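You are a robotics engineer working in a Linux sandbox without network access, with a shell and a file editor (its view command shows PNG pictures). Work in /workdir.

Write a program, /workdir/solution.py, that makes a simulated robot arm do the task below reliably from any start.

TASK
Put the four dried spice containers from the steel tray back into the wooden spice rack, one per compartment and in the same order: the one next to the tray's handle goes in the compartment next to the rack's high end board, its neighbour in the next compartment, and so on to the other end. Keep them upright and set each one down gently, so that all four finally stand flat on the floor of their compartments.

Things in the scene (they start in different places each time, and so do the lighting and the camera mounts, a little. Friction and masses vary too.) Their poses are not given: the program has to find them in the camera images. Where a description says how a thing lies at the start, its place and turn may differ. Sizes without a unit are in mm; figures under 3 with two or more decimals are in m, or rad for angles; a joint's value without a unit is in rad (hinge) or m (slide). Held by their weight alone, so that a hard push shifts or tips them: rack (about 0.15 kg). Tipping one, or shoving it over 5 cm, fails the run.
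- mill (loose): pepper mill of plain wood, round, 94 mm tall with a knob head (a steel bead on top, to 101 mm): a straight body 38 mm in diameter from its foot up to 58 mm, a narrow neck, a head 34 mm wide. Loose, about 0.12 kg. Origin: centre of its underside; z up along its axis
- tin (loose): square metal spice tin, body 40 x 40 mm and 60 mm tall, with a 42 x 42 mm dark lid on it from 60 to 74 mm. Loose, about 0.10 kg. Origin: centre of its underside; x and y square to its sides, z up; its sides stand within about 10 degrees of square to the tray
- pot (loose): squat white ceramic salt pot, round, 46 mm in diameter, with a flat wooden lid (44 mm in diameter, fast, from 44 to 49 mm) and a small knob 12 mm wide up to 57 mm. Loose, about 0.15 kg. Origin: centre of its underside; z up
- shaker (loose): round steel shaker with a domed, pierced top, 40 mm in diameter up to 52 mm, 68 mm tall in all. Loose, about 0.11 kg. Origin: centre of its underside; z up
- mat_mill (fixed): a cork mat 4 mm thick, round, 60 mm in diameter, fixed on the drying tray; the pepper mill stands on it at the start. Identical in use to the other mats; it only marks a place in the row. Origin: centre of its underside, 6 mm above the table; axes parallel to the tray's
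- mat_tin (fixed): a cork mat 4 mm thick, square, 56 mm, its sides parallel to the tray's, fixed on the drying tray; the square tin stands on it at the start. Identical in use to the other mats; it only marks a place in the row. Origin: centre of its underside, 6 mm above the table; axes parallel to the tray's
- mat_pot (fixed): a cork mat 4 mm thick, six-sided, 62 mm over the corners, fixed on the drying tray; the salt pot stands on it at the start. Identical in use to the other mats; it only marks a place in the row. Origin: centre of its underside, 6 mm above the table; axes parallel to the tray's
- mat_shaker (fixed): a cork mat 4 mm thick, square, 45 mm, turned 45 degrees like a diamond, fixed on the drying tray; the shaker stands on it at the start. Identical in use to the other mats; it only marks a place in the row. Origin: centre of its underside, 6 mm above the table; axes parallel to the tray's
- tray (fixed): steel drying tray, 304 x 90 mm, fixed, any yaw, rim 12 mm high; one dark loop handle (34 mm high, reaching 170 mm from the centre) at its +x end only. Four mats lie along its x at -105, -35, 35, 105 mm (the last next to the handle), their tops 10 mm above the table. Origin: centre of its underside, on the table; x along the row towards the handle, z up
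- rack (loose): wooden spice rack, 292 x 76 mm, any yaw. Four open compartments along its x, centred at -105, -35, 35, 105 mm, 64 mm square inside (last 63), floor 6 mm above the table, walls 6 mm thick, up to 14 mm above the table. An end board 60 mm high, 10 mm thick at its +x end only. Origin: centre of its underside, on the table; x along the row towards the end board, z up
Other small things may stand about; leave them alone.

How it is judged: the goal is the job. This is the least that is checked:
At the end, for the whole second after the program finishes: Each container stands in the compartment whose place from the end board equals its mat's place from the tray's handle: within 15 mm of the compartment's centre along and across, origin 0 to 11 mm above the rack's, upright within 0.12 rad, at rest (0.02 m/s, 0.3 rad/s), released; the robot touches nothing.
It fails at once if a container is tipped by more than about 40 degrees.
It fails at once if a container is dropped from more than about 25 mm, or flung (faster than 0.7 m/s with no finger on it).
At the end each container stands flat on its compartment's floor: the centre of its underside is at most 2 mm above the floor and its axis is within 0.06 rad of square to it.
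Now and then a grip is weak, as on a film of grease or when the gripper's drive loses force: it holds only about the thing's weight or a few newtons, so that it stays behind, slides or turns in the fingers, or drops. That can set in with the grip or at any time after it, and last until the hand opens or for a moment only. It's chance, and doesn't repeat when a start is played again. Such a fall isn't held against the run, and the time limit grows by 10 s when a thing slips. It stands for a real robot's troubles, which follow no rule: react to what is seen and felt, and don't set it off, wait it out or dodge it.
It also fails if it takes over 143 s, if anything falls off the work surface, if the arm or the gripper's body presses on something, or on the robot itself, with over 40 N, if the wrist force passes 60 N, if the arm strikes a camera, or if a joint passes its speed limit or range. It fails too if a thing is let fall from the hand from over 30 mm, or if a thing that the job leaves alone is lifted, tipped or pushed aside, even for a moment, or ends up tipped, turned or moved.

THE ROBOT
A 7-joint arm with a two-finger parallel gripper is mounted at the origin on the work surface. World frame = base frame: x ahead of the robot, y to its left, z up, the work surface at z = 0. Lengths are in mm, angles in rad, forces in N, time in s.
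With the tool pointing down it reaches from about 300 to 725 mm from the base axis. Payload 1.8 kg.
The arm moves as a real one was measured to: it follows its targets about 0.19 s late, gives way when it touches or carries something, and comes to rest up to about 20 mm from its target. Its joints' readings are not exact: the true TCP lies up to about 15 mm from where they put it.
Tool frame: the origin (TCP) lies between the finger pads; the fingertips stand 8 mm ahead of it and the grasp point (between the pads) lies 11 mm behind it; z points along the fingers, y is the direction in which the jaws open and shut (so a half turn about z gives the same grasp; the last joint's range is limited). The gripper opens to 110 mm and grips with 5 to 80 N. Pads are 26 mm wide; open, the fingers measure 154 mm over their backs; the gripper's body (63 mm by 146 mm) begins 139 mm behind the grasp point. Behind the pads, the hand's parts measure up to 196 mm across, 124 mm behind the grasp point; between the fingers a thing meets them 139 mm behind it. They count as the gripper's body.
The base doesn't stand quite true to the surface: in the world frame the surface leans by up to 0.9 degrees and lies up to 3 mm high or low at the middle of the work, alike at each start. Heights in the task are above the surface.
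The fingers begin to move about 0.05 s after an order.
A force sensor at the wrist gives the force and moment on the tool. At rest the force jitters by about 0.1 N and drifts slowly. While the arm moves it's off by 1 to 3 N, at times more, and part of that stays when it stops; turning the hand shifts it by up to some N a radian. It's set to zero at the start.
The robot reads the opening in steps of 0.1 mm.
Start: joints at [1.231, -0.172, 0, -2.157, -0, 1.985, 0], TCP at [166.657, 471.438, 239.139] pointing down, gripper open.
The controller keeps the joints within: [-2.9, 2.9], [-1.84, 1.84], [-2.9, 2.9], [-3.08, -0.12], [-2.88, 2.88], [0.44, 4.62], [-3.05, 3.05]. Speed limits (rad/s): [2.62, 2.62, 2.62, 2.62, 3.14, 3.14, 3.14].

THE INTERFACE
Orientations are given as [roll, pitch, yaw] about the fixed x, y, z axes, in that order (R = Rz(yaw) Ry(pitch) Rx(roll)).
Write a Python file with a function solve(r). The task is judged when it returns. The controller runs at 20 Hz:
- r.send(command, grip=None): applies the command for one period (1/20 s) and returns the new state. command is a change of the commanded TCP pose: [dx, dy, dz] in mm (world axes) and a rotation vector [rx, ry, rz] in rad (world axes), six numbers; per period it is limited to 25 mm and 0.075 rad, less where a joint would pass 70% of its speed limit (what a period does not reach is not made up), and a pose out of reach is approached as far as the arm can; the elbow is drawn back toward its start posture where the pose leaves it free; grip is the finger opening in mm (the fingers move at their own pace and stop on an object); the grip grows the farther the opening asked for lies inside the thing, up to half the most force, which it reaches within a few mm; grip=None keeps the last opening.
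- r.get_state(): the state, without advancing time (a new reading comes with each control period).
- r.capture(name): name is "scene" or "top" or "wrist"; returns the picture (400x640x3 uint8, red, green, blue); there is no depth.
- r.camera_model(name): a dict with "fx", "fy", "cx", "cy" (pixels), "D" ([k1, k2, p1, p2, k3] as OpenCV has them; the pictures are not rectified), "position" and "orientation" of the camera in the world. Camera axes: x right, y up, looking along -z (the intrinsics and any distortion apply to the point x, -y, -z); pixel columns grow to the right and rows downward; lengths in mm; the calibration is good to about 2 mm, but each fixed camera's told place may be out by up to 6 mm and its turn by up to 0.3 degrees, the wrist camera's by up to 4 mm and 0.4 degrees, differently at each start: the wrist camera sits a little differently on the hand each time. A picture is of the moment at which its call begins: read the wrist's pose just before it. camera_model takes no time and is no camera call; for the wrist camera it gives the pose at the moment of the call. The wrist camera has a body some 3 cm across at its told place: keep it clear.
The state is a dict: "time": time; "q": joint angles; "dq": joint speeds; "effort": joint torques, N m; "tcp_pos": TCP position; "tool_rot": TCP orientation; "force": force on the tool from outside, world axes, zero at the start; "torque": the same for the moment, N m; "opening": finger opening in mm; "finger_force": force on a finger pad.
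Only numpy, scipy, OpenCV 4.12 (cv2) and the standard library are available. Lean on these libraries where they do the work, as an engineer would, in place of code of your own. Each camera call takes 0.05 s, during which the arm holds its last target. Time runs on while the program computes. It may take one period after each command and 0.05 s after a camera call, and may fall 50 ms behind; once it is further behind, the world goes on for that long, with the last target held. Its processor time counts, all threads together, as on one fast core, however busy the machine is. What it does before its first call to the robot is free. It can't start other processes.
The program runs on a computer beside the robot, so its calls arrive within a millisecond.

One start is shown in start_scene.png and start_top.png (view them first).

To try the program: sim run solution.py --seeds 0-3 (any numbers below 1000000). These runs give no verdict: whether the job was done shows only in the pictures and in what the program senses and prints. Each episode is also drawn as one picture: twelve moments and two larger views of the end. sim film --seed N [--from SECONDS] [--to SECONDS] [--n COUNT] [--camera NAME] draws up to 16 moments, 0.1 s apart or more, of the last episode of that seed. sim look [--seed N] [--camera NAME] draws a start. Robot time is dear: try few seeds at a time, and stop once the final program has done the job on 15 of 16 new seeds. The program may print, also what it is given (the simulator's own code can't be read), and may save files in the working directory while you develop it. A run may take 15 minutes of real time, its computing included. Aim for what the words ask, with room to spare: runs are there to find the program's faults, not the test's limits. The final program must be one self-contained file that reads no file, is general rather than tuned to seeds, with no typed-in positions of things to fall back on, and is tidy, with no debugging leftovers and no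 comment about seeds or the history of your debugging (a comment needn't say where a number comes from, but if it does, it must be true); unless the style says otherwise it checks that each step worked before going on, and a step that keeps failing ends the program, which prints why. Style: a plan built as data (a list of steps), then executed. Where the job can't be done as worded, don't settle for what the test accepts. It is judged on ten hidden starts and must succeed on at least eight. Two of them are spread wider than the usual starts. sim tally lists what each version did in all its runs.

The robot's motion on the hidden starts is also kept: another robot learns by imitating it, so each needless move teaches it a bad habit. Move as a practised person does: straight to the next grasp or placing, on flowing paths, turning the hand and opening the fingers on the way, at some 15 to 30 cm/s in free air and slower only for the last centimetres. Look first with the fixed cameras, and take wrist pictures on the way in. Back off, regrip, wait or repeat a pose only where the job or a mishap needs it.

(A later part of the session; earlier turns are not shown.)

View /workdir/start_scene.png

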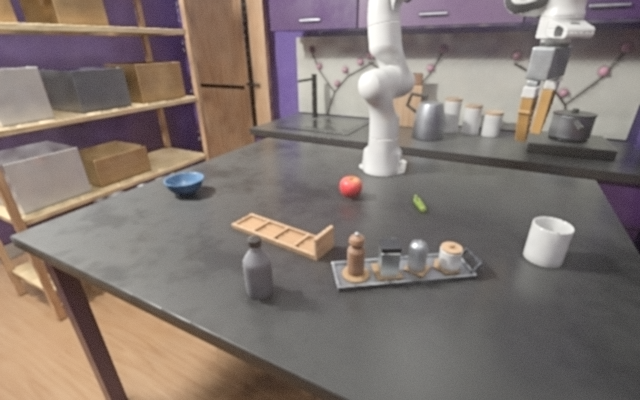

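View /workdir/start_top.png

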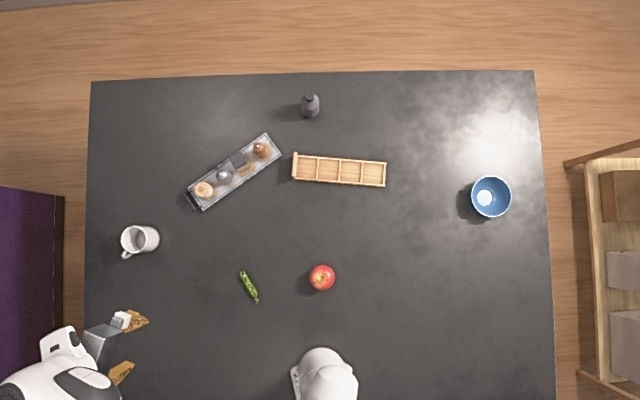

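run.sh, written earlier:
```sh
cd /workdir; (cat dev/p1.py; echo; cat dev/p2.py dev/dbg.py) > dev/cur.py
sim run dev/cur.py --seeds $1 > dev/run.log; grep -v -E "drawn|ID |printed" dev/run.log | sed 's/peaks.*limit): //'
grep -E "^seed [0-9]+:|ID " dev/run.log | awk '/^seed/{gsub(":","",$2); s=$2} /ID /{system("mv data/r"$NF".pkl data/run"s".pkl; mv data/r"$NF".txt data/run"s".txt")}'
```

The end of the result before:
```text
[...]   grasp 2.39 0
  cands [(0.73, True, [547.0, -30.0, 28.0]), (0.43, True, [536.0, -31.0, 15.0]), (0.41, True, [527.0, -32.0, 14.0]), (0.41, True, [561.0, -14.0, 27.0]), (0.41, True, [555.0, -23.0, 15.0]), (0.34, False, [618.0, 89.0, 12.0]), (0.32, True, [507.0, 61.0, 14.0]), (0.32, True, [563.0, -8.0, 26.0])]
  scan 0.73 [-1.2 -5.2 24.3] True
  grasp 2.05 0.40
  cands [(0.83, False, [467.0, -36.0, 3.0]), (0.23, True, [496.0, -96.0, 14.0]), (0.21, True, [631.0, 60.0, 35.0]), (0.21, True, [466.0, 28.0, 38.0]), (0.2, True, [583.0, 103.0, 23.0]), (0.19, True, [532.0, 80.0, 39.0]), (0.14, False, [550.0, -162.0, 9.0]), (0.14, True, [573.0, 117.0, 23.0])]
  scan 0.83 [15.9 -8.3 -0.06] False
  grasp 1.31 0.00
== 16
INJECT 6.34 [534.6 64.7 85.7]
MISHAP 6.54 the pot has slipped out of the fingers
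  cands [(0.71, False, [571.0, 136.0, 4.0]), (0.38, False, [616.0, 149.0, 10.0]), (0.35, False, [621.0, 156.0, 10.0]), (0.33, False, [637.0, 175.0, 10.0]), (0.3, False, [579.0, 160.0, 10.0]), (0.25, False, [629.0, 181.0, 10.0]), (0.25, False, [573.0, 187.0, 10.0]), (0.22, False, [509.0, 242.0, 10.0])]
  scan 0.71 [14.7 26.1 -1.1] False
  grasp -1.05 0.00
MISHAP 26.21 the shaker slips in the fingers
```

```bash
cd /workdir; grep drawn dev/run.log; sim film --seed 11 --from 14 --to 29 --n 16
```

```text
seed 0 drawn, picture: /workdir/pics/film_121_0.png
seed 11 drawn, picture: /workdir/pics/film_121_11.png
seed 16 drawn, picture: /workdir/pics/film_121_16.png
seed 21 drawn, picture: /workdir/pics/film_121_21.png
picture: /workdir/pics/part_1_11.png
```

View /workdir/pics/part_1_11.png

View /workdir/pics/film_121_21.png

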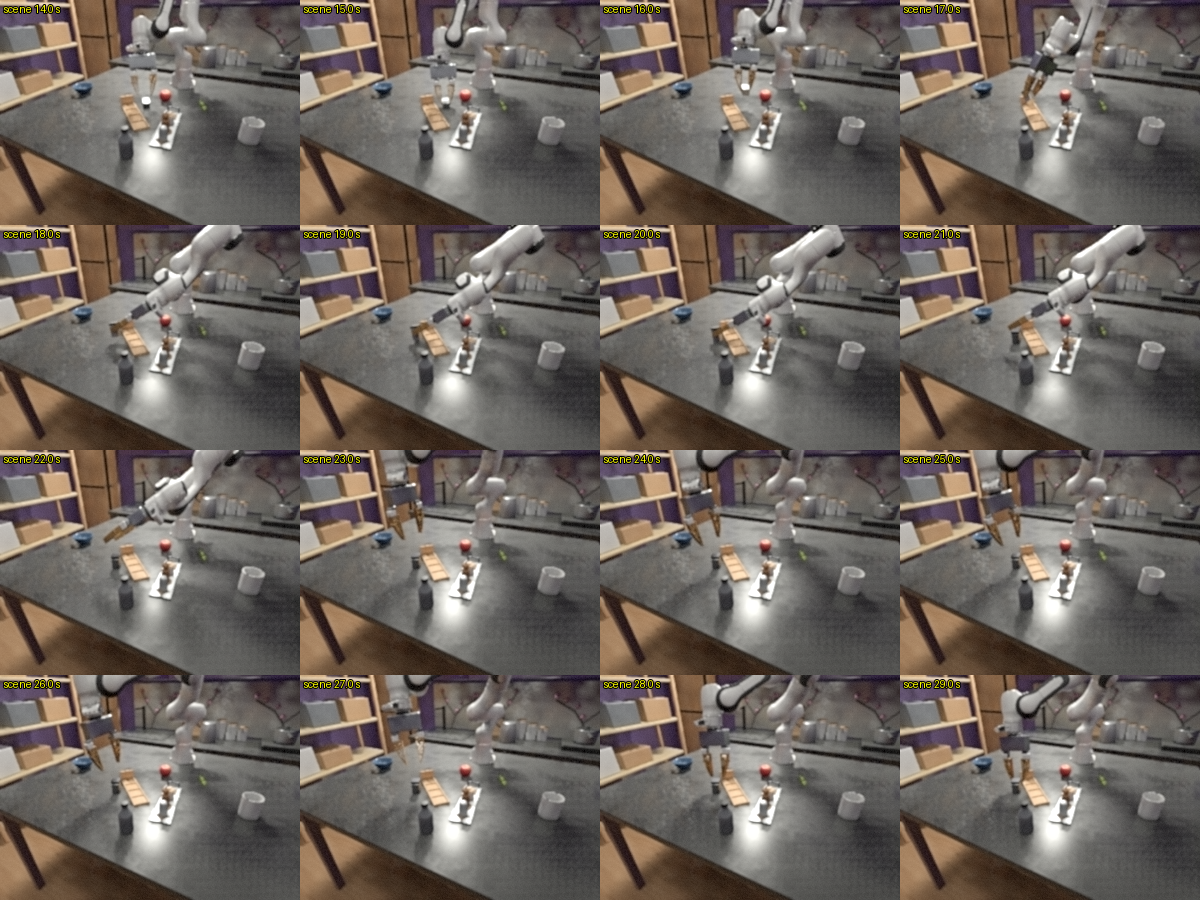

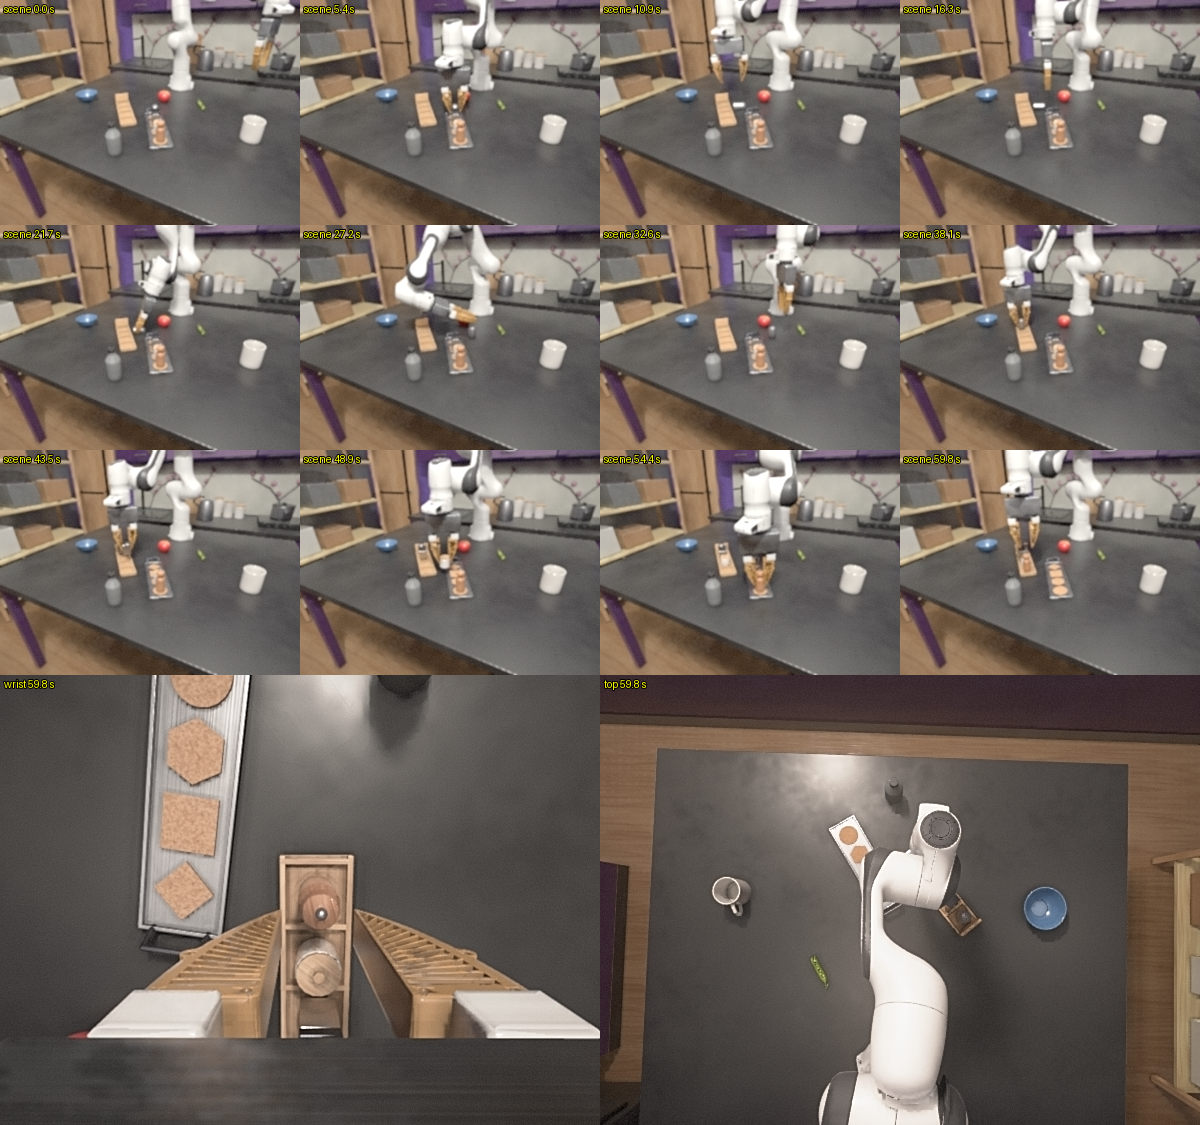

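```bash
cd /workdir; cat > /tmp/t.py <<'EOF'
import pickle,numpy as np,sys
np.set_printoptions(precision=2,suppress=True,linewidth=200)
L,_=pickle.load(open(f'data/run{sys.argv[1]}.pkl','rb'))
for k,a in L:
    if k=='tick' and float(sys.argv[2])<a[0]['time']<float(sys.argv[3]) and round(a[0]['time']*20)%4==0:
        print('%.2f'%a[0]['time'],a[2]-a[1],a[3],np.array(a[0]['q']),np.abs(a[0]['dq']).max().round(2))
EOF
python3 /tmp/t.py 11 15 31
```

```text
15.02 [ 3.97  0.69 -9.8   0.01  0.01  0.02] [-3.06  5.85 -1.46  0.    0.01  0.  ] [ 0.32 -0.11 -0.61 -2.81  0.99  2.84 -1.82] 0.17
15.22 [  0.63  -5.03 -29.78  -0.     0.02   0.01] [-2.15  1.66 -6.05  0.    0.01  0.01] [ 0.26 -0.12 -0.56 -2.82  0.9   2.84 -1.74] 0.92
15.42 [  3.09  -4.76 -35.14  -0.02   0.03   0.  ] [  0.64  -2.51 -11.42   0.     0.01   0.01] [ 0.13 -0.2  -0.46 -2.84  0.69  2.83 -1.54] 1.01
15.62 [  3.17   3.35 -16.95   0.01   0.02  -0.02] [  5.61  -1.28 -11.69   0.     0.01   0.01] [ 0.01 -0.32 -0.35 -2.86  0.53  2.75 -1.39] 0.61
15.82 [-8.97  3.09  6.77  0.06  0.   -0.08] [ 7.81 -3.08 -7.91  0.    0.01  0.01] [-0.07 -0.41 -0.3  -2.88  0.45  2.72 -1.34] 0.29
16.02 [-23.86  11.47   9.23   0.11   0.01  -0.13] [ 3.7   1.   -4.27  0.    0.01  0.01] [-0.09 -0.43 -0.24 -2.91  0.39  2.76 -1.34] 0.52
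16.22 [-27.72  12.56   8.12   0.14   0.02  -0.16] [-0.34  4.32  0.61  0.    0.01  0.01] [-0.12 -0.39 -0.14 -2.92  0.28  2.89 -1.33] 0.85
16.42 [-31.4   10.03   4.23   0.15   0.03  -0.2 ] [-6.28  5.24  3.5   0.    0.01  0.01] [-0.31 -0.3   0.1  -2.91  0.03  3.03 -1.21] 1.65
16.62 [-41.53  14.14  -0.88   0.22   0.05  -0.29] [-19.18   9.42   2.95   0.01   0.01  -0.03] [-0.66 -0.26  0.45 -2.87 -0.23  3.09 -1.04] 1.81
16.82 [-49.76  15.38  -0.53   0.31   0.08  -0.4 ] [-29.21  13.79   3.01   0.01   0.01  -0.05] [-1.02 -0.25  0.81 -2.81 -0.44  3.1  -0.91] 1.82
17.02 [-47.21  20.71   2.95   0.39   0.1   -0.47] [-29.95  23.63   4.48   0.01   0.01  -0.05] [-1.37 -0.28  1.17 -2.73 -0.6   3.1  -0.83] 1.77
17.22 [-40.82  16.88   7.52   0.39   0.11  -0.48] [-30.    29.55   9.34   0.01   0.01  -0.06] [-1.63 -0.4   1.48 -2.64 -0.68  3.09 -0.82] 1.22
17.42 [-41.36   8.52   4.57   0.34   0.15  -0.48] [-30.    29.97   9.5    0.01   0.02  -0.06] [-1.76 -0.56  1.67 -2.56 -0.69  3.04 -0.82] 0.82
17.62 [-38.76   5.37   8.54   0.26   0.17  -0.44] [-30.    30.     5.95   0.02   0.02  -0.06] [-1.81 -0.71  1.78 -2.49 -0.69  2.99 -0.82] 0.66
17.82 [-32.01   0.14   5.48   0.19   0.17  -0.38] [-30.    30.     4.07   0.02   0.02  -0.06] [-1.85 -0.82  1.85 -2.45 -0.69  2.97 -0.82] 0.4
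18.02 [-31.06  -6.68   3.38   0.16   0.17  -0.37] [-30.    24.79   4.92   0.02   0.02  -0.06] [-1.86 -0.87  1.87 -2.43 -0.67  2.97 -0.82] 0.12
18.22 [-29.62  -3.71   3.82   0.16   0.17  -0.37] [-30.    21.77   5.77   0.02   0.02  -0.06] [-1.86 -0.88  1.88 -2.43 -0.65  2.97 -0.82] 0.09
18.42 [-29.24   0.44   2.76   0.16   0.17  -0.38] [-30.    21.17   5.17   0.02   0.02  -0.06] [-1.86 -0.89  1.89 -2.42 -0.63  2.97 -0.82] 0.08
18.62 [-30.33  -0.23   3.09   0.16   0.17  -0.38] [-30.    20.29   5.45   0.02   0.02  -0.06] [-1.86 -0.9   1.9  -2.42 -0.62  2.97 -0.82] 0.08
18.82 [-30.94  -0.49   2.94   0.15   0.18  -0.39] [-30.    19.83   5.87   0.02   0.03  -0.06] [-1.86 -0.92  1.9  -2.42 -0.6   2.97 -0.82] 0.07
19.02 [-31.31  -0.42   2.19   0.15   0.18  -0.39] [-30.    19.44   6.17   0.03   0.03  -0.06] [-1.86 -0.93  1.91 -2.42 -0.59  2.97 -0.82] 0.06
19.22 [-31.62  -0.78   1.56   0.14   0.18  -0.39] [-30.    18.75   6.49   0.03   0.03  -0.06] [-1.86 -0.94  1.91 -2.42 -0.58  2.97 -0.82] 0.06
19.42 [-31.67  -0.74   1.15   0.14   0.18  -0.4 ] [-30.    18.11   6.56   0.03   0.03  -0.06] [-1.86 -0.95  1.92 -2.42 -0.57  2.97 -0.82] 0.05
19.62 [-31.61  -0.56   0.91   0.14   0.18  -0.4 ] [-30.    17.55   6.44   0.03   0.03  -0.06] [-1.86 -0.95  1.92 -2.42 -0.56  2.97 -0.82] 0.05
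19.82 [-31.52  -0.11   4.45   0.13   0.18  -0.4 ] [-30.    17.3    6.27   0.03   0.03  -0.06] [-1.86 -0.96  1.93 -2.41 -0.55  2.97 -0.82] 0.05
20.02 [-32.04   1.15   6.36   0.13   0.18  -0.4 ] [-30.    18.07   6.38   0.03   0.03  -0.06] [-1.86 -0.97  1.93 -2.41 -0.53  2.98 -0.82] 0.08
20.22 [-30.36  -0.67  -1.15   0.12   0.17  -0.4 ] [-30.    17.45  10.14   0.03   0.03  -0.06] [-1.86 -0.99  1.94 -2.41 -0.52  2.98 -0.82] 0.1
20.42 [-29.9   -0.94  -5.15   0.12   0.17  -0.39] [-30.    16.96  12.05   0.03   0.04  -0.06] [-1.86 -1.    1.94 -2.41 -0.52  2.99 -0.82] 0.02
20.62 [-29.32  -0.69 -22.83   0.12   0.17  -0.4 ] [-30.    16.31   8.8    0.04   0.04  -0.06] [-1.86 -1.    1.94 -2.41 -0.51  2.99 -0.82] 0.06
20.82 [-20.26  -0.49 -31.46   0.11   0.15  -0.38] [-30.    15.73   6.28   0.04   0.04  -0.06] [-1.84 -1.    1.9  -2.41 -0.51  2.99 -0.85] 0.3
21.02 [-12.43   0.01 -23.38   0.11   0.13  -0.38] [-30.    15.57   8.38   0.04   0.04  -0.06] [-1.79 -0.96  1.83 -2.42 -0.51  2.96 -0.9 ] 0.36
21.22 [-12.58   1.86 -12.63   0.11   0.13  -0.38] [-30.    16.88   9.55   0.04   0.04  -0.06] [-1.74 -0.91  1.77 -2.43 -0.51  2.93 -0.95] 0.25
21.42 [-15.41   2.13  -2.78   0.12   0.13  -0.39] [-30.    18.55   7.62   0.04   0.04  -0.06] [-1.71 -0.87  1.73 -2.44 -0.51  2.91 -0.98] 0.1
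21.62 [-17.88  -0.07  -2.72   0.12   0.13  -0.39] [-30.    18.71   5.3    0.04   0.04  -0.06] [-1.71 -0.86  1.73 -2.45 -0.51  2.91 -0.98] 0.02
21.82 [-16.09   1.36 -10.29   0.03   0.09  -0.36] [-30.    17.77   5.79   0.04   0.04  -0.06] [-1.71 -0.86  1.71 -2.45 -0.51  2.91 -1.  ] 0.18
22.02 [-14.1    1.37   3.25  -0.09   0.02  -0.32] [-30.    13.76  11.97   0.04   0.04  -0.06] [-1.69 -0.76  1.65 -2.44 -0.5   2.87 -1.08] 0.81
22.22 [-18.58   3.44   7.    -0.16  -0.    -0.3 ] [-30.     9.48  16.03   0.04   0.04  -0.06] [-1.71 -0.55  1.61 -2.41 -0.45  2.76 -1.23] 1.27
22.42 [-31.38   7.51 -16.85  -0.14   0.02  -0.29] [-30.     7.51   5.09   0.04   0.04  -0.06] [-1.9  -0.31  1.73 -2.32 -0.29  2.6  -1.46] 1.56
22.62 [-35.22   6.68  -7.37  -0.05   0.01  -0.31] [-30.     6.51   0.39   0.04   0.04  -0.06] [-2.21 -0.23  1.92 -2.16  0.06  2.37 -1.79] 1.74
22.82 [-32.96   9.36  20.38   0.05  -0.02  -0.32] [-30.     9.63  13.76   0.04   0.04  -0.06] [-2.45 -0.3   2.02 -1.95  0.35  2.08 -2.01] 1.27
23.02 [-30.51   9.31  14.91   0.14   0.01  -0.34] [-30.    16.48  21.86   0.04   0.05  -0.06] [-2.61 -0.43  2.07 -1.81  0.52  1.9  -2.11] 0.72
23.22 [-29.74  -0.37 -10.85   0.16   0.05  -0.34] [-30.    17.12  14.97   0.05   0.05  -0.06] [-2.67 -0.55  2.08 -1.75  0.61  1.85 -2.17] 0.41
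25.98 [-24.64  -1.33 -12.49   0.15   0.06  -0.33] [-30.    17.08   7.84   0.05   0.05  -0.06] [-2.67 -0.6   2.06 -1.71  0.64  1.81 -2.18] 0.0
26.18 [-25.04  -3.8  -11.22   0.16   0.06  -0.25] [-30.    16.45   2.86   0.05   0.05  -0.06] [-2.66 -0.6   2.05 -1.71  0.64  1.8  -2.18] 0.21
26.38 [-21.75  -7.38   2.89   0.16   0.03  -0.15] [-30.    14.57   5.73   0.05   0.05  -0.06] [-2.62 -0.6   1.99 -1.71  0.67  1.78 -2.1 ] 0.58
26.58 [-21.73  -3.24   7.08   0.19   0.    -0.08] [-30.    16.4    9.18   0.05   0.05  -0.06] [-2.55 -0.6   1.92 -1.76  0.73  1.78 -1.96] 0.87
26.78 [-23.13  -1.67   3.43   0.2   -0.04  -0.03] [-30.    19.65  10.84   0.05   0.05  -0.06] [-2.47 -0.6   1.84 -1.84  0.79  1.82 -1.78] 0.73
26.98 [-22.45  -6.22   7.91   0.19  -0.09  -0.02] [-30.    19.89  11.13   0.05   0.04  -0.06] [-2.39 -0.6   1.76 -1.92  0.85  1.87 -1.59] 1.09
27.18 [-21.38  -3.76  18.65   0.17  -0.15  -0.1 ] [-30.    21.09  10.97   0.05   0.04  -0.06] [-2.28 -0.61  1.69 -2.02  0.92  1.95 -1.37] 0.99
27.38 [-22.34   2.4   23.49   0.15  -0.18  -0.2 ] [-30.    24.67   9.69   0.05   0.04  -0.06] [-2.21 -0.63  1.67 -2.1   0.98  2.03 -1.22] 0.51
27.58 [-26.85  -0.08  14.81   0.13  -0.19  -0.28] [-30.    24.39  10.36   0.05   0.03  -0.06] [-2.21 -0.65  1.7  -2.15  1.03  2.09 -1.17] 0.22
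27.78 [-29.85  -0.91   5.62   0.12  -0.19  -0.3 ] [-30.    24.21  11.72   0.05   0.03  -0.06] [-2.22 -0.66  1.74 -2.16  1.05  2.12 -1.17] 0.13
27.98 [-29.46  -1.48   4.94   0.12  -0.18  -0.31] [-30.    23.13  12.42   0.05   0.03  -0.06] [-2.24 -0.66  1.76 -2.16  1.05  2.14 -1.16] 0.1
28.18 [-29.18  -0.77   4.68   0.12  -0.18  -0.31] [-30.    22.39  12.16   0.05   0.02  -0.06] [-2.25 -0.66  1.78 -2.16  1.05  2.15 -1.16] 0.09
28.38 [-28.87   0.67   4.91   0.12  -0.18  -0.31] [-30.    22.68  12.17   0.05   0.02  -0.06] [-2.26 -0.66  1.79 -2.16  1.06  2.15 -1.16] 0.09
28.58 [-29.13   0.85   5.08   0.12  -0.18  -0.31] [-30.    23.2   12.4    0.05   0.02  -0.06] [-2.27 -0.66  1.81 -2.16  1.06  2.16 -1.16] 0.08
28.78 [-29.82   0.44   4.71   0.12  -0.17  -0.31] [-30.    23.63  12.5    0.05   0.01  -0.06] [-2.29 -0.66  1.83 -2.16  1.06  2.17 -1.16] 0.08
28.98 [-30.64   0.26   4.02   0.12  -0.17  -0.32] [-30.    23.96  12.35   0.05   0.01  -0.06] [-2.3  -0.67  1.84 -2.16  1.07  2.17 -1.16] 0.07
29.18 [-31.44   0.2    3.52   0.12  -0.17  -0.32] [-30.    24.22  12.07   0.05   0.01  -0.06] [-2.31 -0.67  1.86 -2.16  1.07  2.18 -1.16] 0.06
29.38 [-32.2    0.22   3.22   0.12  -0.16  -0.33] [-30.    24.46  11.77   0.05   0.    -0.06] [-2.32 -0.68  1.87 -2.16  1.08  2.18 -1.16] 0.05
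29.58 [-32.56   0.18   3.2    0.12  -0.16  -0.33] [-30.    24.65  11.63   0.05   0.    -0.06] [-2.32 -0.68  1.87 -2.16  1.09  2.18 -1.16] 0.04
29.78 [-32.47   0.1    3.23   0.12  -0.16  -0.33] [-30.    24.75  11.74   0.05  -0.    -0.06] [-2.33 -0.69  1.88 -2.16  1.09  2.18 -1.16] 0.04
29.98 [-32.45  -0.     2.88   0.12  -0.16  -0.33] [-30.    24.78  11.87   0.05  -0.    -0.06] [-2.34 -0.7   1.89 -2.15  1.1   2.18 -1.16] 0.04
30.18 [-32.43  -0.09   2.35   0.12  -0.15  -0.33] [-30.    24.76  11.96   0.05  -0.01  -0.06] [-2.34 -0.7   1.9  -2.15  1.1   2.18 -1.16] 0.03
30.38 [-32.38  -0.19   1.78   0.11  -0.15  -0.33] [-30.    24.63  12.     0.05  -0.01  -0.06] [-2.35 -0.71  1.9  -2.15  1.1   2.18 -1.17] 0.03
30.58 [-32.26  -0.3    1.28   0.11  -0.15  -0.33] [-30.    24.39  12.04   0.05  -0.01  -0.06] [-2.35 -0.72  1.91 -2.15  1.11  2.18 -1.17] 0.02
30.78 [-32.09  -0.33   0.73   0.11  -0.15  -0.33] [-30.    24.1   12.07   0.05  -0.01  -0.06] [-2.35 -0.72  1.91 -2.14  1.11  2.18 -1.17] 0.02
30.98 [-31.91  -0.46   0.16   0.11  -0.15  -0.33] [-30.    23.71  12.09   0.05  -0.01  -0.06] [-2.35 -0.72  1.91 -2.14  1.11  2.18 -1.17] 0.01
```

```bash
cd /workdir; cat > /tmp/e.py <<'EOF'
import sys; sys.path.insert(0,'dev')
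from ed import F
f=F('dev/p2.py')
f.rep('''FLIP = np''','''JOINT_SPEED_LIMITS = np.array([2.62] * 4 + [3.14] * 3)
FLIP = np''')
f.rep('''        self.camera_shift = np.zeros(3)
''','''        self.camera_shift = np.zeros(3)
        self.hurried_at = -np.inf
''')
f.rep('''    def _read(self, state):''','''    @property
    def haste(self):
        """The fastest joint's share of its speed limit."""
        return np.abs(self.state["dq"] / JOINT_SPEED_LIMITS).max()

    def _read(self, state):''')
f.rep('''        change = OFFSET_GAIN * (np.clip(self.at - self.expected[1], -OFFSET_LIMIT, OFFSET_LIMIT) - self.offset)
''','''        error = self.at - self.expected[1]
        if self.haste > 0.62:
            self.hurried_at = state["time"]
        if state["time"] < self.hurried_at + 1:  # the controller drops what would be too fast for a joint
            dropped = 0.3 * (error - np.clip(error, -OFFSET_LIMIT / 2, OFFSET_LIMIT / 2))
            self.commands = [command + dropped for command in self.commands]
            self.expected = [pose + dropped for pose in self.expected]
        change = OFFSET_GAIN * (np.clip(error, -OFFSET_LIMIT, OFFSET_LIMIT) - self.offset)
''')
f.rep('''        t, pace, looked = 0.0, 1.0, 0.0
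''','''        full_pace = 0.7 if goal[3:5].any() or arm.reference[3:5].any() else 1.0  # leaning swings the whole arm
        t, pace, looked = 0.0, full_pace, 0.0
''')
f.rep('''            pace += 0.6 * ((np.clip((allowed - miss) / 2.5, 0.2, 1) if entering else 1) - pace)
''','''            wanted = min((allowed - miss) / 2.5 if entering else 1, (0.7 - arm.haste) / 0.2)
            pace += 0.6 * (np.clip(wanted, 0.2, full_pace) - pace)
''')
f.save()
EOF
python3 /tmp/e.py && bash dev/run.sh 11,6 "_MODE='drop';_NTH=1;_DIST=100"; for s in 11 6; do echo == $s; grep -E "MISHAP|scan|grasp -?[0-9]|INJ" data/run$s.txt | grep -v "at grasp"; done;  python3 /tmp/t.py 11 15 26
```

```text
seed 11: ran (56.48 s, 7.33 s of it while the program computed)
  {'wrist_N': 5.76, 'joint_speed': 0.68}
    the tin has slipped out of the fingers
    all four containers stand in the rack
seed 6: ran (55.15 s, 5.6 s of it while the program computed)
  {'wrist_N': 7.71, 'joint_speed': 0.61}
    the shaker has slipped out of the fingers
    all four containers stand in the rack
2 run
== 11
INJECT 6.78 [463.9 -5.6 95.8]
MISHAP 7.08 the tin has slipped out of the fingers
  scan 0.65 [-74.8 -9.5 10.6] True
  grasp -1.71 0.40
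  scan 0.57 [3.4 -9.3 -1.8] False
  grasp 0.52 0.00
== 6
INJECT 7.53 [585.8 -18.0 128.6]
MISHAP 7.78 the shaker has slipped out of the fingers
  scan 0.43 [-41.0 -1.1 18.0] True
  grasp 0.32 -0.60
  scan 0.50 [-13.8 -1.5 2.1] False
  grasp -1.13 0.00
15.03 [ 5.25 -0.67 -2.15 -0.04  0.    0.16] [ 5.77 -3.94 -4.03  0.   -0.    0.01] [-0.2  -0.31 -0.13 -2.52  0.07  2.2  -0.43] 0.63
15.18 [ 3.3   0.   -2.38 -0.04  0.    0.17] [ 6.49 -4.56 -5.11  0.   -0.    0.02] [-0.22 -0.32 -0.12 -2.53  0.09  2.19 -0.33] 0.66
15.22 [ 3.14  0.3  -2.08 -0.04  0.01  0.19] [ 6.53 -4.7  -5.31  0.   -0.    0.02] [-0.23 -0.32 -0.12 -2.53  0.1   2.18 -0.3 ] 0.67
15.38 [ 2.35 -0.09 -1.45 -0.04  0.01  0.17] [ 6.3  -5.02 -5.36 -0.   -0.    0.02] [-0.25 -0.32 -0.11 -2.53  0.13  2.17 -0.2 ] 0.62
15.43 [ 2.45 -0.07 -1.41 -0.04  0.01  0.18] [ 6.17 -5.11 -5.29 -0.   -0.    0.02] [-0.26 -0.33 -0.11 -2.53  0.14  2.17 -0.16] 0.72
15.57 [ 2.39  0.3  -0.79 -0.04  0.01  0.17] [ 5.66 -5.11 -5.14 -0.   -0.    0.02] [-0.28 -0.33 -0.11 -2.53  0.16  2.16 -0.06] 0.73
15.62 [ 2.4   0.44 -0.56 -0.04  0.01  0.17] [ 5.5  -5.11 -5.15 -0.   -0.    0.02] [-0.29 -0.33 -0.1  -2.53  0.17  2.15 -0.02] 0.72
15.78 [ 2.22  0.55 -0.24 -0.04  0.01  0.17] [ 4.94 -5.2  -5.28 -0.   -0.    0.02] [-0.31 -0.33 -0.1  -2.53  0.2   2.14  0.09] 0.71
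15.82 [ 2.11  0.57 -0.16 -0.04  0.01  0.17] [ 4.71 -5.21 -5.31 -0.   -0.    0.02] [-0.32 -0.33 -0.1  -2.53  0.2   2.14  0.12] 0.71
15.97 [ 1.8   0.65  0.29 -0.04  0.01  0.16] [ 3.96 -5.19 -5.16 -0.   -0.    0.02] [-0.34 -0.33 -0.1  -2.53  0.23  2.12  0.23] 0.7
16.02 [ 1.69  0.72  0.44 -0.04  0.01  0.16] [ 3.68 -5.14 -5.06 -0.   -0.    0.02] [-0.34 -0.33 -0.1  -2.53  0.23  2.12  0.26] 0.7
16.18 [ 1.44  0.9   1.   -0.04  0.    0.15] [ 2.81 -4.94 -4.58 -0.   -0.    0.02] [-0.36 -0.33 -0.09 -2.53  0.25  2.11  0.37] 0.68
16.23 [ 1.35  0.96  1.25 -0.04  0.    0.15] [ 2.5  -4.84 -4.36 -0.   -0.    0.02] [-0.37 -0.33 -0.09 -2.53  0.26  2.1   0.4 ] 0.67
16.38 [ 1.14  1.09  4.27 -0.04  0.    0.14] [ 1.54 -4.48 -3.51 -0.   -0.    0.02] [-0.39 -0.33 -0.09 -2.53  0.28  2.09  0.5 ] 0.63
16.43 [ 1.19  1.02  5.91 -0.04  0.    0.14] [ 1.28 -4.4  -3.16 -0.   -0.    0.02] [-0.39 -0.33 -0.09 -2.53  0.29  2.09  0.53] 0.62
16.57 [ 1.76  0.61 10.78 -0.04 -0.    0.13] [ 0.9  -4.28 -2.18 -0.   -0.    0.02] [-0.41 -0.32 -0.09 -2.53  0.3   2.09  0.62] 0.55
16.62 [ 1.71  0.68 12.1  -0.04 -0.    0.12] [ 0.75 -4.18 -1.92 -0.   -0.    0.02] [-0.41 -0.32 -0.09 -2.53  0.31  2.09  0.64] 0.52
16.77 [-0.08  2.04 15.14 -0.03  0.01  0.11] [-0.74 -3.02 -1.32 -0.   -0.    0.02] [-0.43 -0.3  -0.09 -2.53  0.33  2.09  0.71] 0.44
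16.82 [-1.02  2.77 16.06 -0.03  0.01  0.1 ] [-1.56 -2.33 -1.09 -0.   -0.    0.02] [-0.43 -0.29 -0.09 -2.54  0.34  2.09  0.74] 0.41
16.98 [-2.65  4.14 19.06 -0.02  0.02  0.09] [-4.18  0.07  0.1  -0.   -0.    0.03] [-0.44 -0.26 -0.09 -2.54  0.36  2.09  0.79] 0.32
17.02 [-2.2   3.81 19.85 -0.01  0.02  0.08] [-4.66  0.61  0.58 -0.   -0.    0.03] [-0.44 -0.25 -0.09 -2.54  0.36  2.1   0.81] 0.29
17.18 [ 0.27  1.71 20.78 -0.01  0.02  0.06] [-5.08  1.49  1.71 -0.    0.    0.03] [-0.45 -0.21 -0.09 -2.54  0.38  2.13  0.84] 0.27
17.23 [ 0.85  1.13 20.56 -0.01  0.02  0.05] [-5.11  1.7   1.88 -0.    0.    0.03] [-0.45 -0.2  -0.09 -2.54  0.39  2.14  0.85] 0.27
17.38 [ 1.17  0.31 18.83 -0.    0.02  0.03] [-5.2   2.26  1.77 -0.    0.    0.03] [-0.46 -0.16 -0.09 -2.55  0.41  2.17  0.86] 0.26
17.43 [ 1.01  0.19 18.25 -0.    0.02  0.02] [-5.2   2.38  1.64 -0.    0.    0.03] [-0.46 -0.15 -0.09 -2.55  0.42  2.18  0.86] 0.25
17.57 [ 0.32 -0.28 17.01  0.    0.02 -0.01] [-5.13  2.4   1.41 -0.    0.    0.03] [-0.46 -0.11 -0.09 -2.56  0.44  2.22  0.86] 0.22
17.62 [ 0.09 -0.66 16.77  0.    0.02 -0.01] [-5.15  2.2   1.44 -0.    0.    0.03] [-0.46 -0.1  -0.09 -2.56  0.45  2.23  0.86] 0.22
17.82 [ 0.53 -3.35 16.66  0.    0.02 -0.03] [-5.08  1.38  2.08 -0.    0.    0.01] [-0.46 -0.06 -0.09 -2.57  0.47  2.27  0.85] 0.21
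17.98 [ 1.03 -4.54 15.42  0.    0.01 -0.03] [-5.04  1.37  2.52 -0.    0.    0.01] [-0.46 -0.03 -0.08 -2.58  0.49  2.3   0.82] 0.22
18.02 [ 0.9  -3.82 15.07  0.    0.01 -0.03] [-5.02  1.36  2.63 -0.    0.    0.  ] [-0.46 -0.02 -0.08 -2.58  0.5   2.31  0.81] 0.21
18.18 [-0.16 -2.04  7.59  0.01  0.02 -0.02] [-5.23  1.24  2.74 -0.    0.   -0.  ] [-0.46  0.01 -0.07 -2.58  0.52  2.34  0.78] 0.16
18.23 [-0.39 -1.76  5.6   0.01  0.02 -0.02] [-5.35  1.14  2.71 -0.    0.   -0.  ] [-0.46  0.01 -0.07 -2.59  0.52  2.35  0.77] 0.15
18.38 [-0.38 -0.78  0.19  0.01  0.02 -0.01] [-5.44  0.83  2.55 -0.    0.   -0.01] [-0.46  0.03 -0.06 -2.59  0.53  2.36  0.76] 0.08
18.43 [-0.28 -0.36 -0.89  0.01  0.02 -0.01] [-5.45  0.84  2.46 -0.    0.   -0.01] [-0.46  0.03 -0.06 -2.59  0.53  2.36  0.75] 0.05
18.57 [ 0.28  0.47 -1.71  0.01  0.02 -0.  ] [-5.29  0.99  2.15 -0.    0.01 -0.01] [-0.46  0.03 -0.06 -2.59  0.54  2.37  0.75] 0.02
18.62 [ 0.44  0.55 -1.69  0.01  0.02 -0.  ] [-5.18  1.05  2.   -0.    0.01 -0.01] [-0.46  0.03 -0.05 -2.59  0.54  2.37  0.75] 0.02
18.77 [ 0.49  0.53 -3.07  0.01  0.02  0.  ] [-4.98  1.25  1.27 -0.    0.01 -0.01] [-0.46  0.03 -0.05 -2.59  0.54  2.37  0.75] 0.01
18.82 [ 0.51  0.53 -4.71  0.01  0.02  0.  ] [-4.89  1.35  0.99 -0.    0.01 -0.01] [-0.46  0.03 -0.05 -2.59  0.54  2.37  0.75] 0.0
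18.98 [  0.57   0.51 -12.78   0.01   0.02   0.  ] [-4.53  1.69 -0.59 -0.    0.01 -0.01] [-0.46  0.03 -0.05 -2.59  0.54  2.37  0.75] 0.01
19.02 [  0.74   0.44 -16.17   0.01   0.02   0.  ] [-4.32  1.77 -1.6  -0.    0.01 -0.01] [-0.46  0.03 -0.05 -2.59  0.54  2.37  0.75] 0.02
19.18 [  3.5   -1.11 -25.16   0.     0.01   0.  ] [-2.08  1.1  -5.86 -0.    0.01 -0.01] [-0.46  0.02 -0.05 -2.59  0.54  2.37  0.75] 0.13
19.23 [  4.86  -1.72 -26.98  -0.     0.     0.  ] [-0.72  0.61 -7.37 -0.    0.01 -0.  ] [-0.46  0.02 -0.05 -2.59  0.54  2.36  0.75] 0.18
19.38 [  5.83  -1.61 -27.32   0.    -0.     0.01] [  2.66  -0.16 -10.68  -0.     0.01  -0.  ] [-0.46 -0.02 -0.05 -2.59  0.52  2.33  0.76] 0.33
19.43 [  5.63  -1.35 -25.84   0.    -0.     0.01] [  3.7   -0.32 -11.16  -0.     0.01  -0.  ] [-0.47 -0.04 -0.05 -2.59  0.51  2.32  0.77] 0.37
19.57 [  3.57  -0.39 -19.07   0.01  -0.     0.  ] [  6.72  -0.88 -10.81  -0.     0.01   0.  ] [-0.48 -0.1  -0.05 -2.59  0.48  2.26  0.8 ] 0.39
19.62 [  2.02   0.05 -16.73   0.02  -0.     0.  ] [  7.56  -1.09 -10.31  -0.     0.01   0.  ] [-0.48 -0.12 -0.05 -2.59  0.48  2.25  0.81] 0.37
19.77 [ -3.82   0.93 -11.26   0.04   0.    -0.01] [ 9.45 -2.17 -8.67 -0.    0.01  0.  ] [-0.48 -0.17 -0.05 -2.59  0.45  2.22  0.84] 0.32
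19.82 [ -5.96   1.16 -10.06   0.05   0.01  -0.02] [ 9.81 -2.66 -8.3  -0.    0.01  0.  ] [-0.48 -0.18 -0.05 -2.59  0.45  2.22  0.84] 0.31
19.98 [-14.     4.95  -5.78   0.09   0.02  -0.03] [ 8.73 -2.4  -7.42 -0.    0.01  0.01] [-0.48 -0.23 -0.04 -2.6   0.42  2.22  0.86] 0.29
20.02 [-16.96   6.99  -3.7    0.1    0.03  -0.04] [ 7.52 -1.53 -7.   -0.    0.01  0.01] [-0.48 -0.24 -0.03 -2.61  0.41  2.22  0.87] 0.28
20.18 [-20.97   8.2    2.41   0.13   0.05  -0.05] [ 4.65 -0.6  -5.62 -0.    0.01  0.01] [-0.48 -0.28  0.   -2.63  0.38  2.26  0.9 ] 0.48
20.23 [-21.01   7.55   3.32   0.13   0.05  -0.05] [ 4.07 -0.79 -5.22 -0.    0.01  0.01] [-0.48 -0.29  0.02 -2.63  0.37  2.29  0.9 ] 0.57
20.38 [-20.37   6.72   2.56   0.14   0.06  -0.06] [ 2.67 -0.97 -4.65 -0.    0.01  0.01] [-0.47 -0.3   0.06 -2.66  0.33  2.39  0.94] 0.74
20.43 [-20.36   7.14   1.53   0.15   0.06  -0.06] [ 2.23 -0.76 -4.76 -0.    0.01  0.01] [-0.46 -0.31  0.07 -2.67  0.31  2.43  0.95] 0.78
20.57 [-20.76   9.02  -1.25   0.16   0.07  -0.07] [ 1.2   0.23 -5.58 -0.    0.01  0.01] [-0.46 -0.31  0.14 -2.71  0.22  2.55  1.02] 0.82
20.62 [-20.62  10.15  -1.64   0.16   0.07  -0.07] [ 1.12  0.94 -5.82 -0.    0.01  0.01] [-0.46 -0.31  0.16 -2.72  0.18  2.59  1.05] 0.82
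20.77 [-20.54  13.25  -0.22   0.16   0.07  -0.07] [ 1.13  4.2  -5.63 -0.    0.01  0.01] [-0.49 -0.31  0.25 -2.75  0.03  2.71  1.17] 1.25
20.82 [-20.86  13.22   0.91   0.16   0.07  -0.07] [ 0.97  5.05 -5.17 -0.    0.01  0.01] [-0.52 -0.31  0.29 -2.76 -0.03  2.75  1.23] 1.42
20.98 [-22.18   9.63   4.88   0.15   0.06  -0.07] [-0.16  5.72 -2.66 -0.    0.01  0.01] [-0.67 -0.31  0.46 -2.77 -0.29  2.84  1.43] 1.87
21.02 [-21.88   8.27   5.45   0.14   0.06  -0.07] [-0.77  5.77 -1.77 -0.    0.01  0.01] [-0.75 -0.31  0.54 -2.77 -0.38  2.87  1.51] 1.84
21.18 [-18.5    7.1    0.95   0.11   0.05  -0.05] [-4.92  8.16 -1.92 -0.    0.01  0.  ] [-1.   -0.31  0.8  -2.76 -0.63  2.94  1.74] 1.75
21.23 [-16.81   6.74  -1.17   0.1    0.04  -0.05] [-6.68  9.11 -2.71  0.    0.01 -0.  ] [-1.08 -0.32  0.88 -2.75 -0.7   2.95  1.8 ] 1.61
21.38 [-18.47   5.38  -4.45   0.13   0.06  -0.06] [-11.06   9.58  -4.96   0.     0.01  -0.01] [-1.28 -0.34  1.08 -2.72 -0.83  2.97  1.93] 1.18
21.43 [-18.56   5.05  -4.01   0.14   0.06  -0.06] [-11.45   9.23  -5.26   0.     0.01  -0.01] [-1.34 -0.35  1.14 -2.7  -0.87  2.98  1.96] 1.24
21.57 [-11.67   7.48   2.61   0.18   0.06  -0.07] [-7.73 10.12 -3.83  0.    0.01 -0.01] [-1.5  -0.42  1.33 -2.66 -0.94  3.01  2.06] 1.14
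21.62 [-9.37  9.11  5.73  0.18  0.06 -0.07] [-6.   11.19 -2.89  0.    0.01 -0.02] [-1.54 -0.47  1.38 -2.64 -0.95  3.02  2.09] 1.01
21.77 [-9.33 14.62 10.28  0.18  0.05 -0.07] [-3.66 16.45 -1.8   0.    0.01 -0.02] [-1.62 -0.63  1.51 -2.62 -0.96  3.06  2.17] 1.19
21.82 [-11.11  15.94   9.78   0.17   0.05  -0.06] [-4.   18.22 -2.44  0.01  0.01 -0.02] [-1.63 -0.69  1.55 -2.61 -0.96  3.07  2.21] 1.23
21.98 [-16.62  10.58   8.64   0.12   0.05  -0.05] [-7.5  18.49 -5.18  0.01  0.01 -0.03] [-1.67 -0.87  1.65 -2.59 -0.95  3.1   2.29] 1.27
22.02 [-17.23   5.18   9.91   0.1    0.05  -0.04] [-9.05 16.6  -5.38  0.01  0.01 -0.03] [-1.68 -0.94  1.68 -2.58 -0.94  3.1   2.31] 1.23
22.18 [-12.76  -9.06  14.16   0.03   0.04  -0.02] [-12.58   9.75  -4.26   0.01   0.01  -0.03] [-1.71 -1.1   1.75 -2.54 -0.91  3.11  2.35] 0.89
22.23 [ -9.44 -10.56  14.06   0.02   0.03  -0.01] [-13.01   7.9   -4.17   0.01   0.01  -0.03] [-1.72 -1.14  1.77 -2.53 -0.89  3.11  2.36] 0.75
22.38 [ 1.   -7.48  7.9  -0.01  0.01  0.02] [-12.47   4.57  -5.82   0.01   0.01  -0.02] [-1.73 -1.22  1.82 -2.49 -0.86  3.11  2.39] 0.39
22.43 [ 3.12 -5.65  6.44 -0.01 -0.    0.03] [-11.99   3.79  -6.52   0.01   0.01  -0.02] [-1.73 -1.24  1.83 -2.48 -0.85  3.1   2.39] 0.29
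22.57 [ 5.15 -2.91  7.83 -0.02 -0.01  0.03] [-10.22   1.11  -7.42   0.01   0.01  -0.01] [-1.73 -1.27  1.85 -2.47 -0.83  3.1   2.4 ] 0.11
22.62 [ 4.79 -2.72  8.4  -0.02 -0.01  0.03] [-9.63  0.17 -7.27  0.01  0.01 -0.  ] [-1.73 -1.27  1.86 -2.47 -0.83  3.1   2.41] 0.11
22.77 [ 2.98 -1.53  6.91 -0.02 -0.    0.02] [-7.99 -1.45 -6.53  0.01  0.01  0.  ] [-1.73 -1.28  1.87 -2.47 -0.81  3.1   2.41] 0.1
22.82 [ 2.31 -0.91  5.9  -0.02 -0.    0.01] [-7.57 -1.62 -6.41  0.    0.01  0.  ] [-1.73 -1.28  1.87 -2.47 -0.8   3.1   2.41] 0.1
22.98 [ 0.53  0.36  3.77 -0.01  0.    0.01] [-6.89 -1.81 -6.45  0.    0.01  0.  ] [-1.73 -1.28  1.89 -2.47 -0.79  3.1   2.42] 0.08
23.02 [ 0.04  0.37  3.61 -0.02  0.    0.  ] [-6.84 -1.91 -6.44  0.    0.01  0.  ] [-1.73 -1.28  1.89 -2.47 -0.79  3.1   2.42] 0.07
23.18 [-1.06 -0.08  4.13 -0.02  0.   -0.  ] [-7.16 -2.27 -6.12  0.    0.01  0.  ] [-1.73 -1.29  1.89 -2.47 -0.78  3.1   2.42] 0.07
23.23 [-1.22 -0.18  4.44 -0.02  0.   -0.  ] [-7.35 -2.34 -5.94  0.    0.01  0.  ] [-1.73 -1.29  1.9  -2.47 -0.77  3.1   2.42] 0.07
23.38 [-1.06  0.4   5.05 -0.02  0.   -0.  ] [-7.83 -2.05 -5.42  0.    0.01  0.  ] [-1.73 -1.3   1.9  -2.46 -0.76  3.1   2.42] 0.07
23.43 [-0.91  0.68  5.19 -0.02  0.   -0.  ] [-7.97 -1.85 -5.22  0.    0.01  0.  ] [-1.73 -1.3   1.91 -2.46 -0.76  3.1   2.42] 0.06
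23.57 [-0.54  1.27  5.63 -0.02 -0.   -0.  ] [-8.36 -1.11 -4.48  0.    0.01  0.  ] [-1.73 -1.31  1.91 -2.46 -0.75  3.1   2.42] 0.07
23.62 [-0.55  1.23  5.8  -0.02 -0.   -0.  ] [-8.52 -0.91 -4.16  0.    0.01  0.  ] [-1.73 -1.32  1.91 -2.46 -0.75  3.1   2.42] 0.07
23.77 [-0.59  0.62  6.16 -0.03 -0.   -0.  ] [-8.99 -0.54 -3.1   0.    0.01  0.  ] [-1.74 -1.33  1.92 -2.45 -0.74  3.1   2.43] 0.07
23.82 [-0.55  0.43  6.06 -0.03 -0.   -0.  ] [-9.11 -0.47 -2.81  0.    0.01  0.  ] [-1.74 -1.33  1.92 -2.45 -0.74  3.1   2.43] 0.07
23.98 [-0.25 -0.37  5.61 -0.03 -0.   -0.  ] [-9.32 -0.61 -2.11  0.    0.01  0.  ] [-1.74 -1.34  1.93 -2.45 -0.73  3.1   2.43] 0.06
24.02 [-0.14 -0.59  5.41 -0.03 -0.   -0.  ] [-9.34 -0.72 -1.92 -0.    0.01  0.  ] [-1.74 -1.34  1.93 -2.45 -0.72  3.1   2.43] 0.07
24.18 [ 1.14 -1.63 -0.82 -0.03 -0.   -0.  ] [-8.59 -1.71  0.25 -0.    0.01  0.  ] [-1.74 -1.35  1.94 -2.44 -0.72  3.1   2.43] 0.03
24.23 [ 1.22 -1.76 -1.07 -0.03 -0.   -0.  ] [-8.39 -2.06  0.59 -0.    0.01  0.  ] [-1.74 -1.35  1.94 -2.44 -0.72  3.1   2.43] 0.01
24.38 [ 1.4  -1.71 -5.85 -0.03 -0.   -0.01] [-7.65 -3.02  0.17 -0.    0.01 -0.  ] [-1.74 -1.35  1.94 -2.44 -0.71  3.1   2.43] 0.02
24.43 [ 1.44 -1.71 -8.55 -0.03 -0.   -0.01] [-7.33 -3.41 -0.25 -0.    0.01 -0.  ] [-1.74 -1.35  1.94 -2.44 -0.71  3.1   2.43] 0.01
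24.57 [  2.14  -1.93 -18.06  -0.03  -0.01  -0.01] [-6.01 -4.72 -2.73 -0.    0.01 -0.  ] [-1.74 -1.35  1.93 -2.44 -0.71  3.1   2.43] 0.05
24.62 [  3.15  -2.16 -20.25  -0.04  -0.01  -0.01] [-5.02 -5.28 -3.6  -0.    0.01 -0.01] [-1.74 -1.35  1.93 -2.44 -0.71  3.1   2.43] 0.09
24.77 [  7.65  -2.13 -21.51  -0.04  -0.02  -0.  ] [ 0.05 -6.72 -4.65 -0.01  0.01 -0.01] [-1.73 -1.35  1.91 -2.45 -0.71  3.1   2.41] 0.2
24.82 [  8.42  -1.84 -20.71  -0.04  -0.02  -0.  ] [ 1.82 -7.04 -4.49 -0.01  0.01 -0.01] [-1.73 -1.34  1.9  -2.45 -0.71  3.1   2.4 ] 0.22
24.98 [  6.63  -0.09 -17.54  -0.05  -0.03  -0.  ] [ 5.72 -7.2  -3.35 -0.01  0.01 -0.01] [-1.7  -1.32  1.86 -2.48 -0.71  3.1   2.37] 0.24
25.02 [  5.     0.64 -16.79  -0.04  -0.03  -0.  ] [ 6.4  -6.99 -3.   -0.01  0.01 -0.01] [-1.69 -1.31  1.85 -2.49 -0.71  3.1   2.36] 0.24
25.18 [ -0.08   2.15 -15.44  -0.04  -0.03  -0.  ] [ 6.96 -5.9  -2.54 -0.01  0.01 -0.01] [-1.66 -1.28  1.82 -2.53 -0.71  3.1   2.33] 0.22
25.23 [ -1.29   2.31 -14.97  -0.04  -0.03  -0.  ] [ 6.8  -5.51 -2.56 -0.01  0.01 -0.01] [-1.65 -1.27  1.81 -2.54 -0.71  3.1   2.32] 0.21
25.38 [ -2.97   1.32 -12.3   -0.04  -0.03  -0.  ] [ 5.8  -4.89 -2.84 -0.01  0.01 -0.01] [-1.64 -1.24  1.77 -2.55 -0.72  3.1   2.29] 0.19
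25.43 [ -2.89   0.81 -10.86  -0.04  -0.03  -0.  ] [ 5.46 -4.83 -2.99 -0.01  0.01 -0.01] [-1.64 -1.24  1.77 -2.56 -0.72  3.1   2.28] 0.18
25.57 [-1.93 -0.42 -5.16 -0.03 -0.02 -0.  ] [ 4.51 -4.91 -3.65 -0.01  0.01 -0.01] [-1.63 -1.22  1.74 -2.56 -0.72  3.1   2.25] 0.14
25.62 [-1.66 -0.69 -3.3  -0.03 -0.02 -0.  ] [ 4.18 -5.02 -3.93 -0.01  0.01 -0.01] [-1.63 -1.21  1.74 -2.56 -0.72  3.1   2.25] 0.12
25.77 [-1.2  -0.33 -1.09 -0.03 -0.02 -0.  ] [ 3.25 -4.99 -5.   -0.01  0.01 -0.01] [-1.63 -1.2   1.73 -2.56 -0.72  3.1   2.23] 0.06
25.82 [-1.24 -0.15 -1.06 -0.03 -0.02 -0.  ] [ 2.89 -4.96 -5.36 -0.01  0.01 -0.01] [-1.63 -1.19  1.73 -2.56 -0.72  3.1   2.23] 0.04
25.98 [-1.25  0.08 -1.48 -0.03 -0.02  0.  ] [ 1.9  -4.89 -6.04 -0.01  0.01 -0.01] [-1.63 -1.19  1.73 -2.56 -0.72  3.09  2.23] 0.03
```

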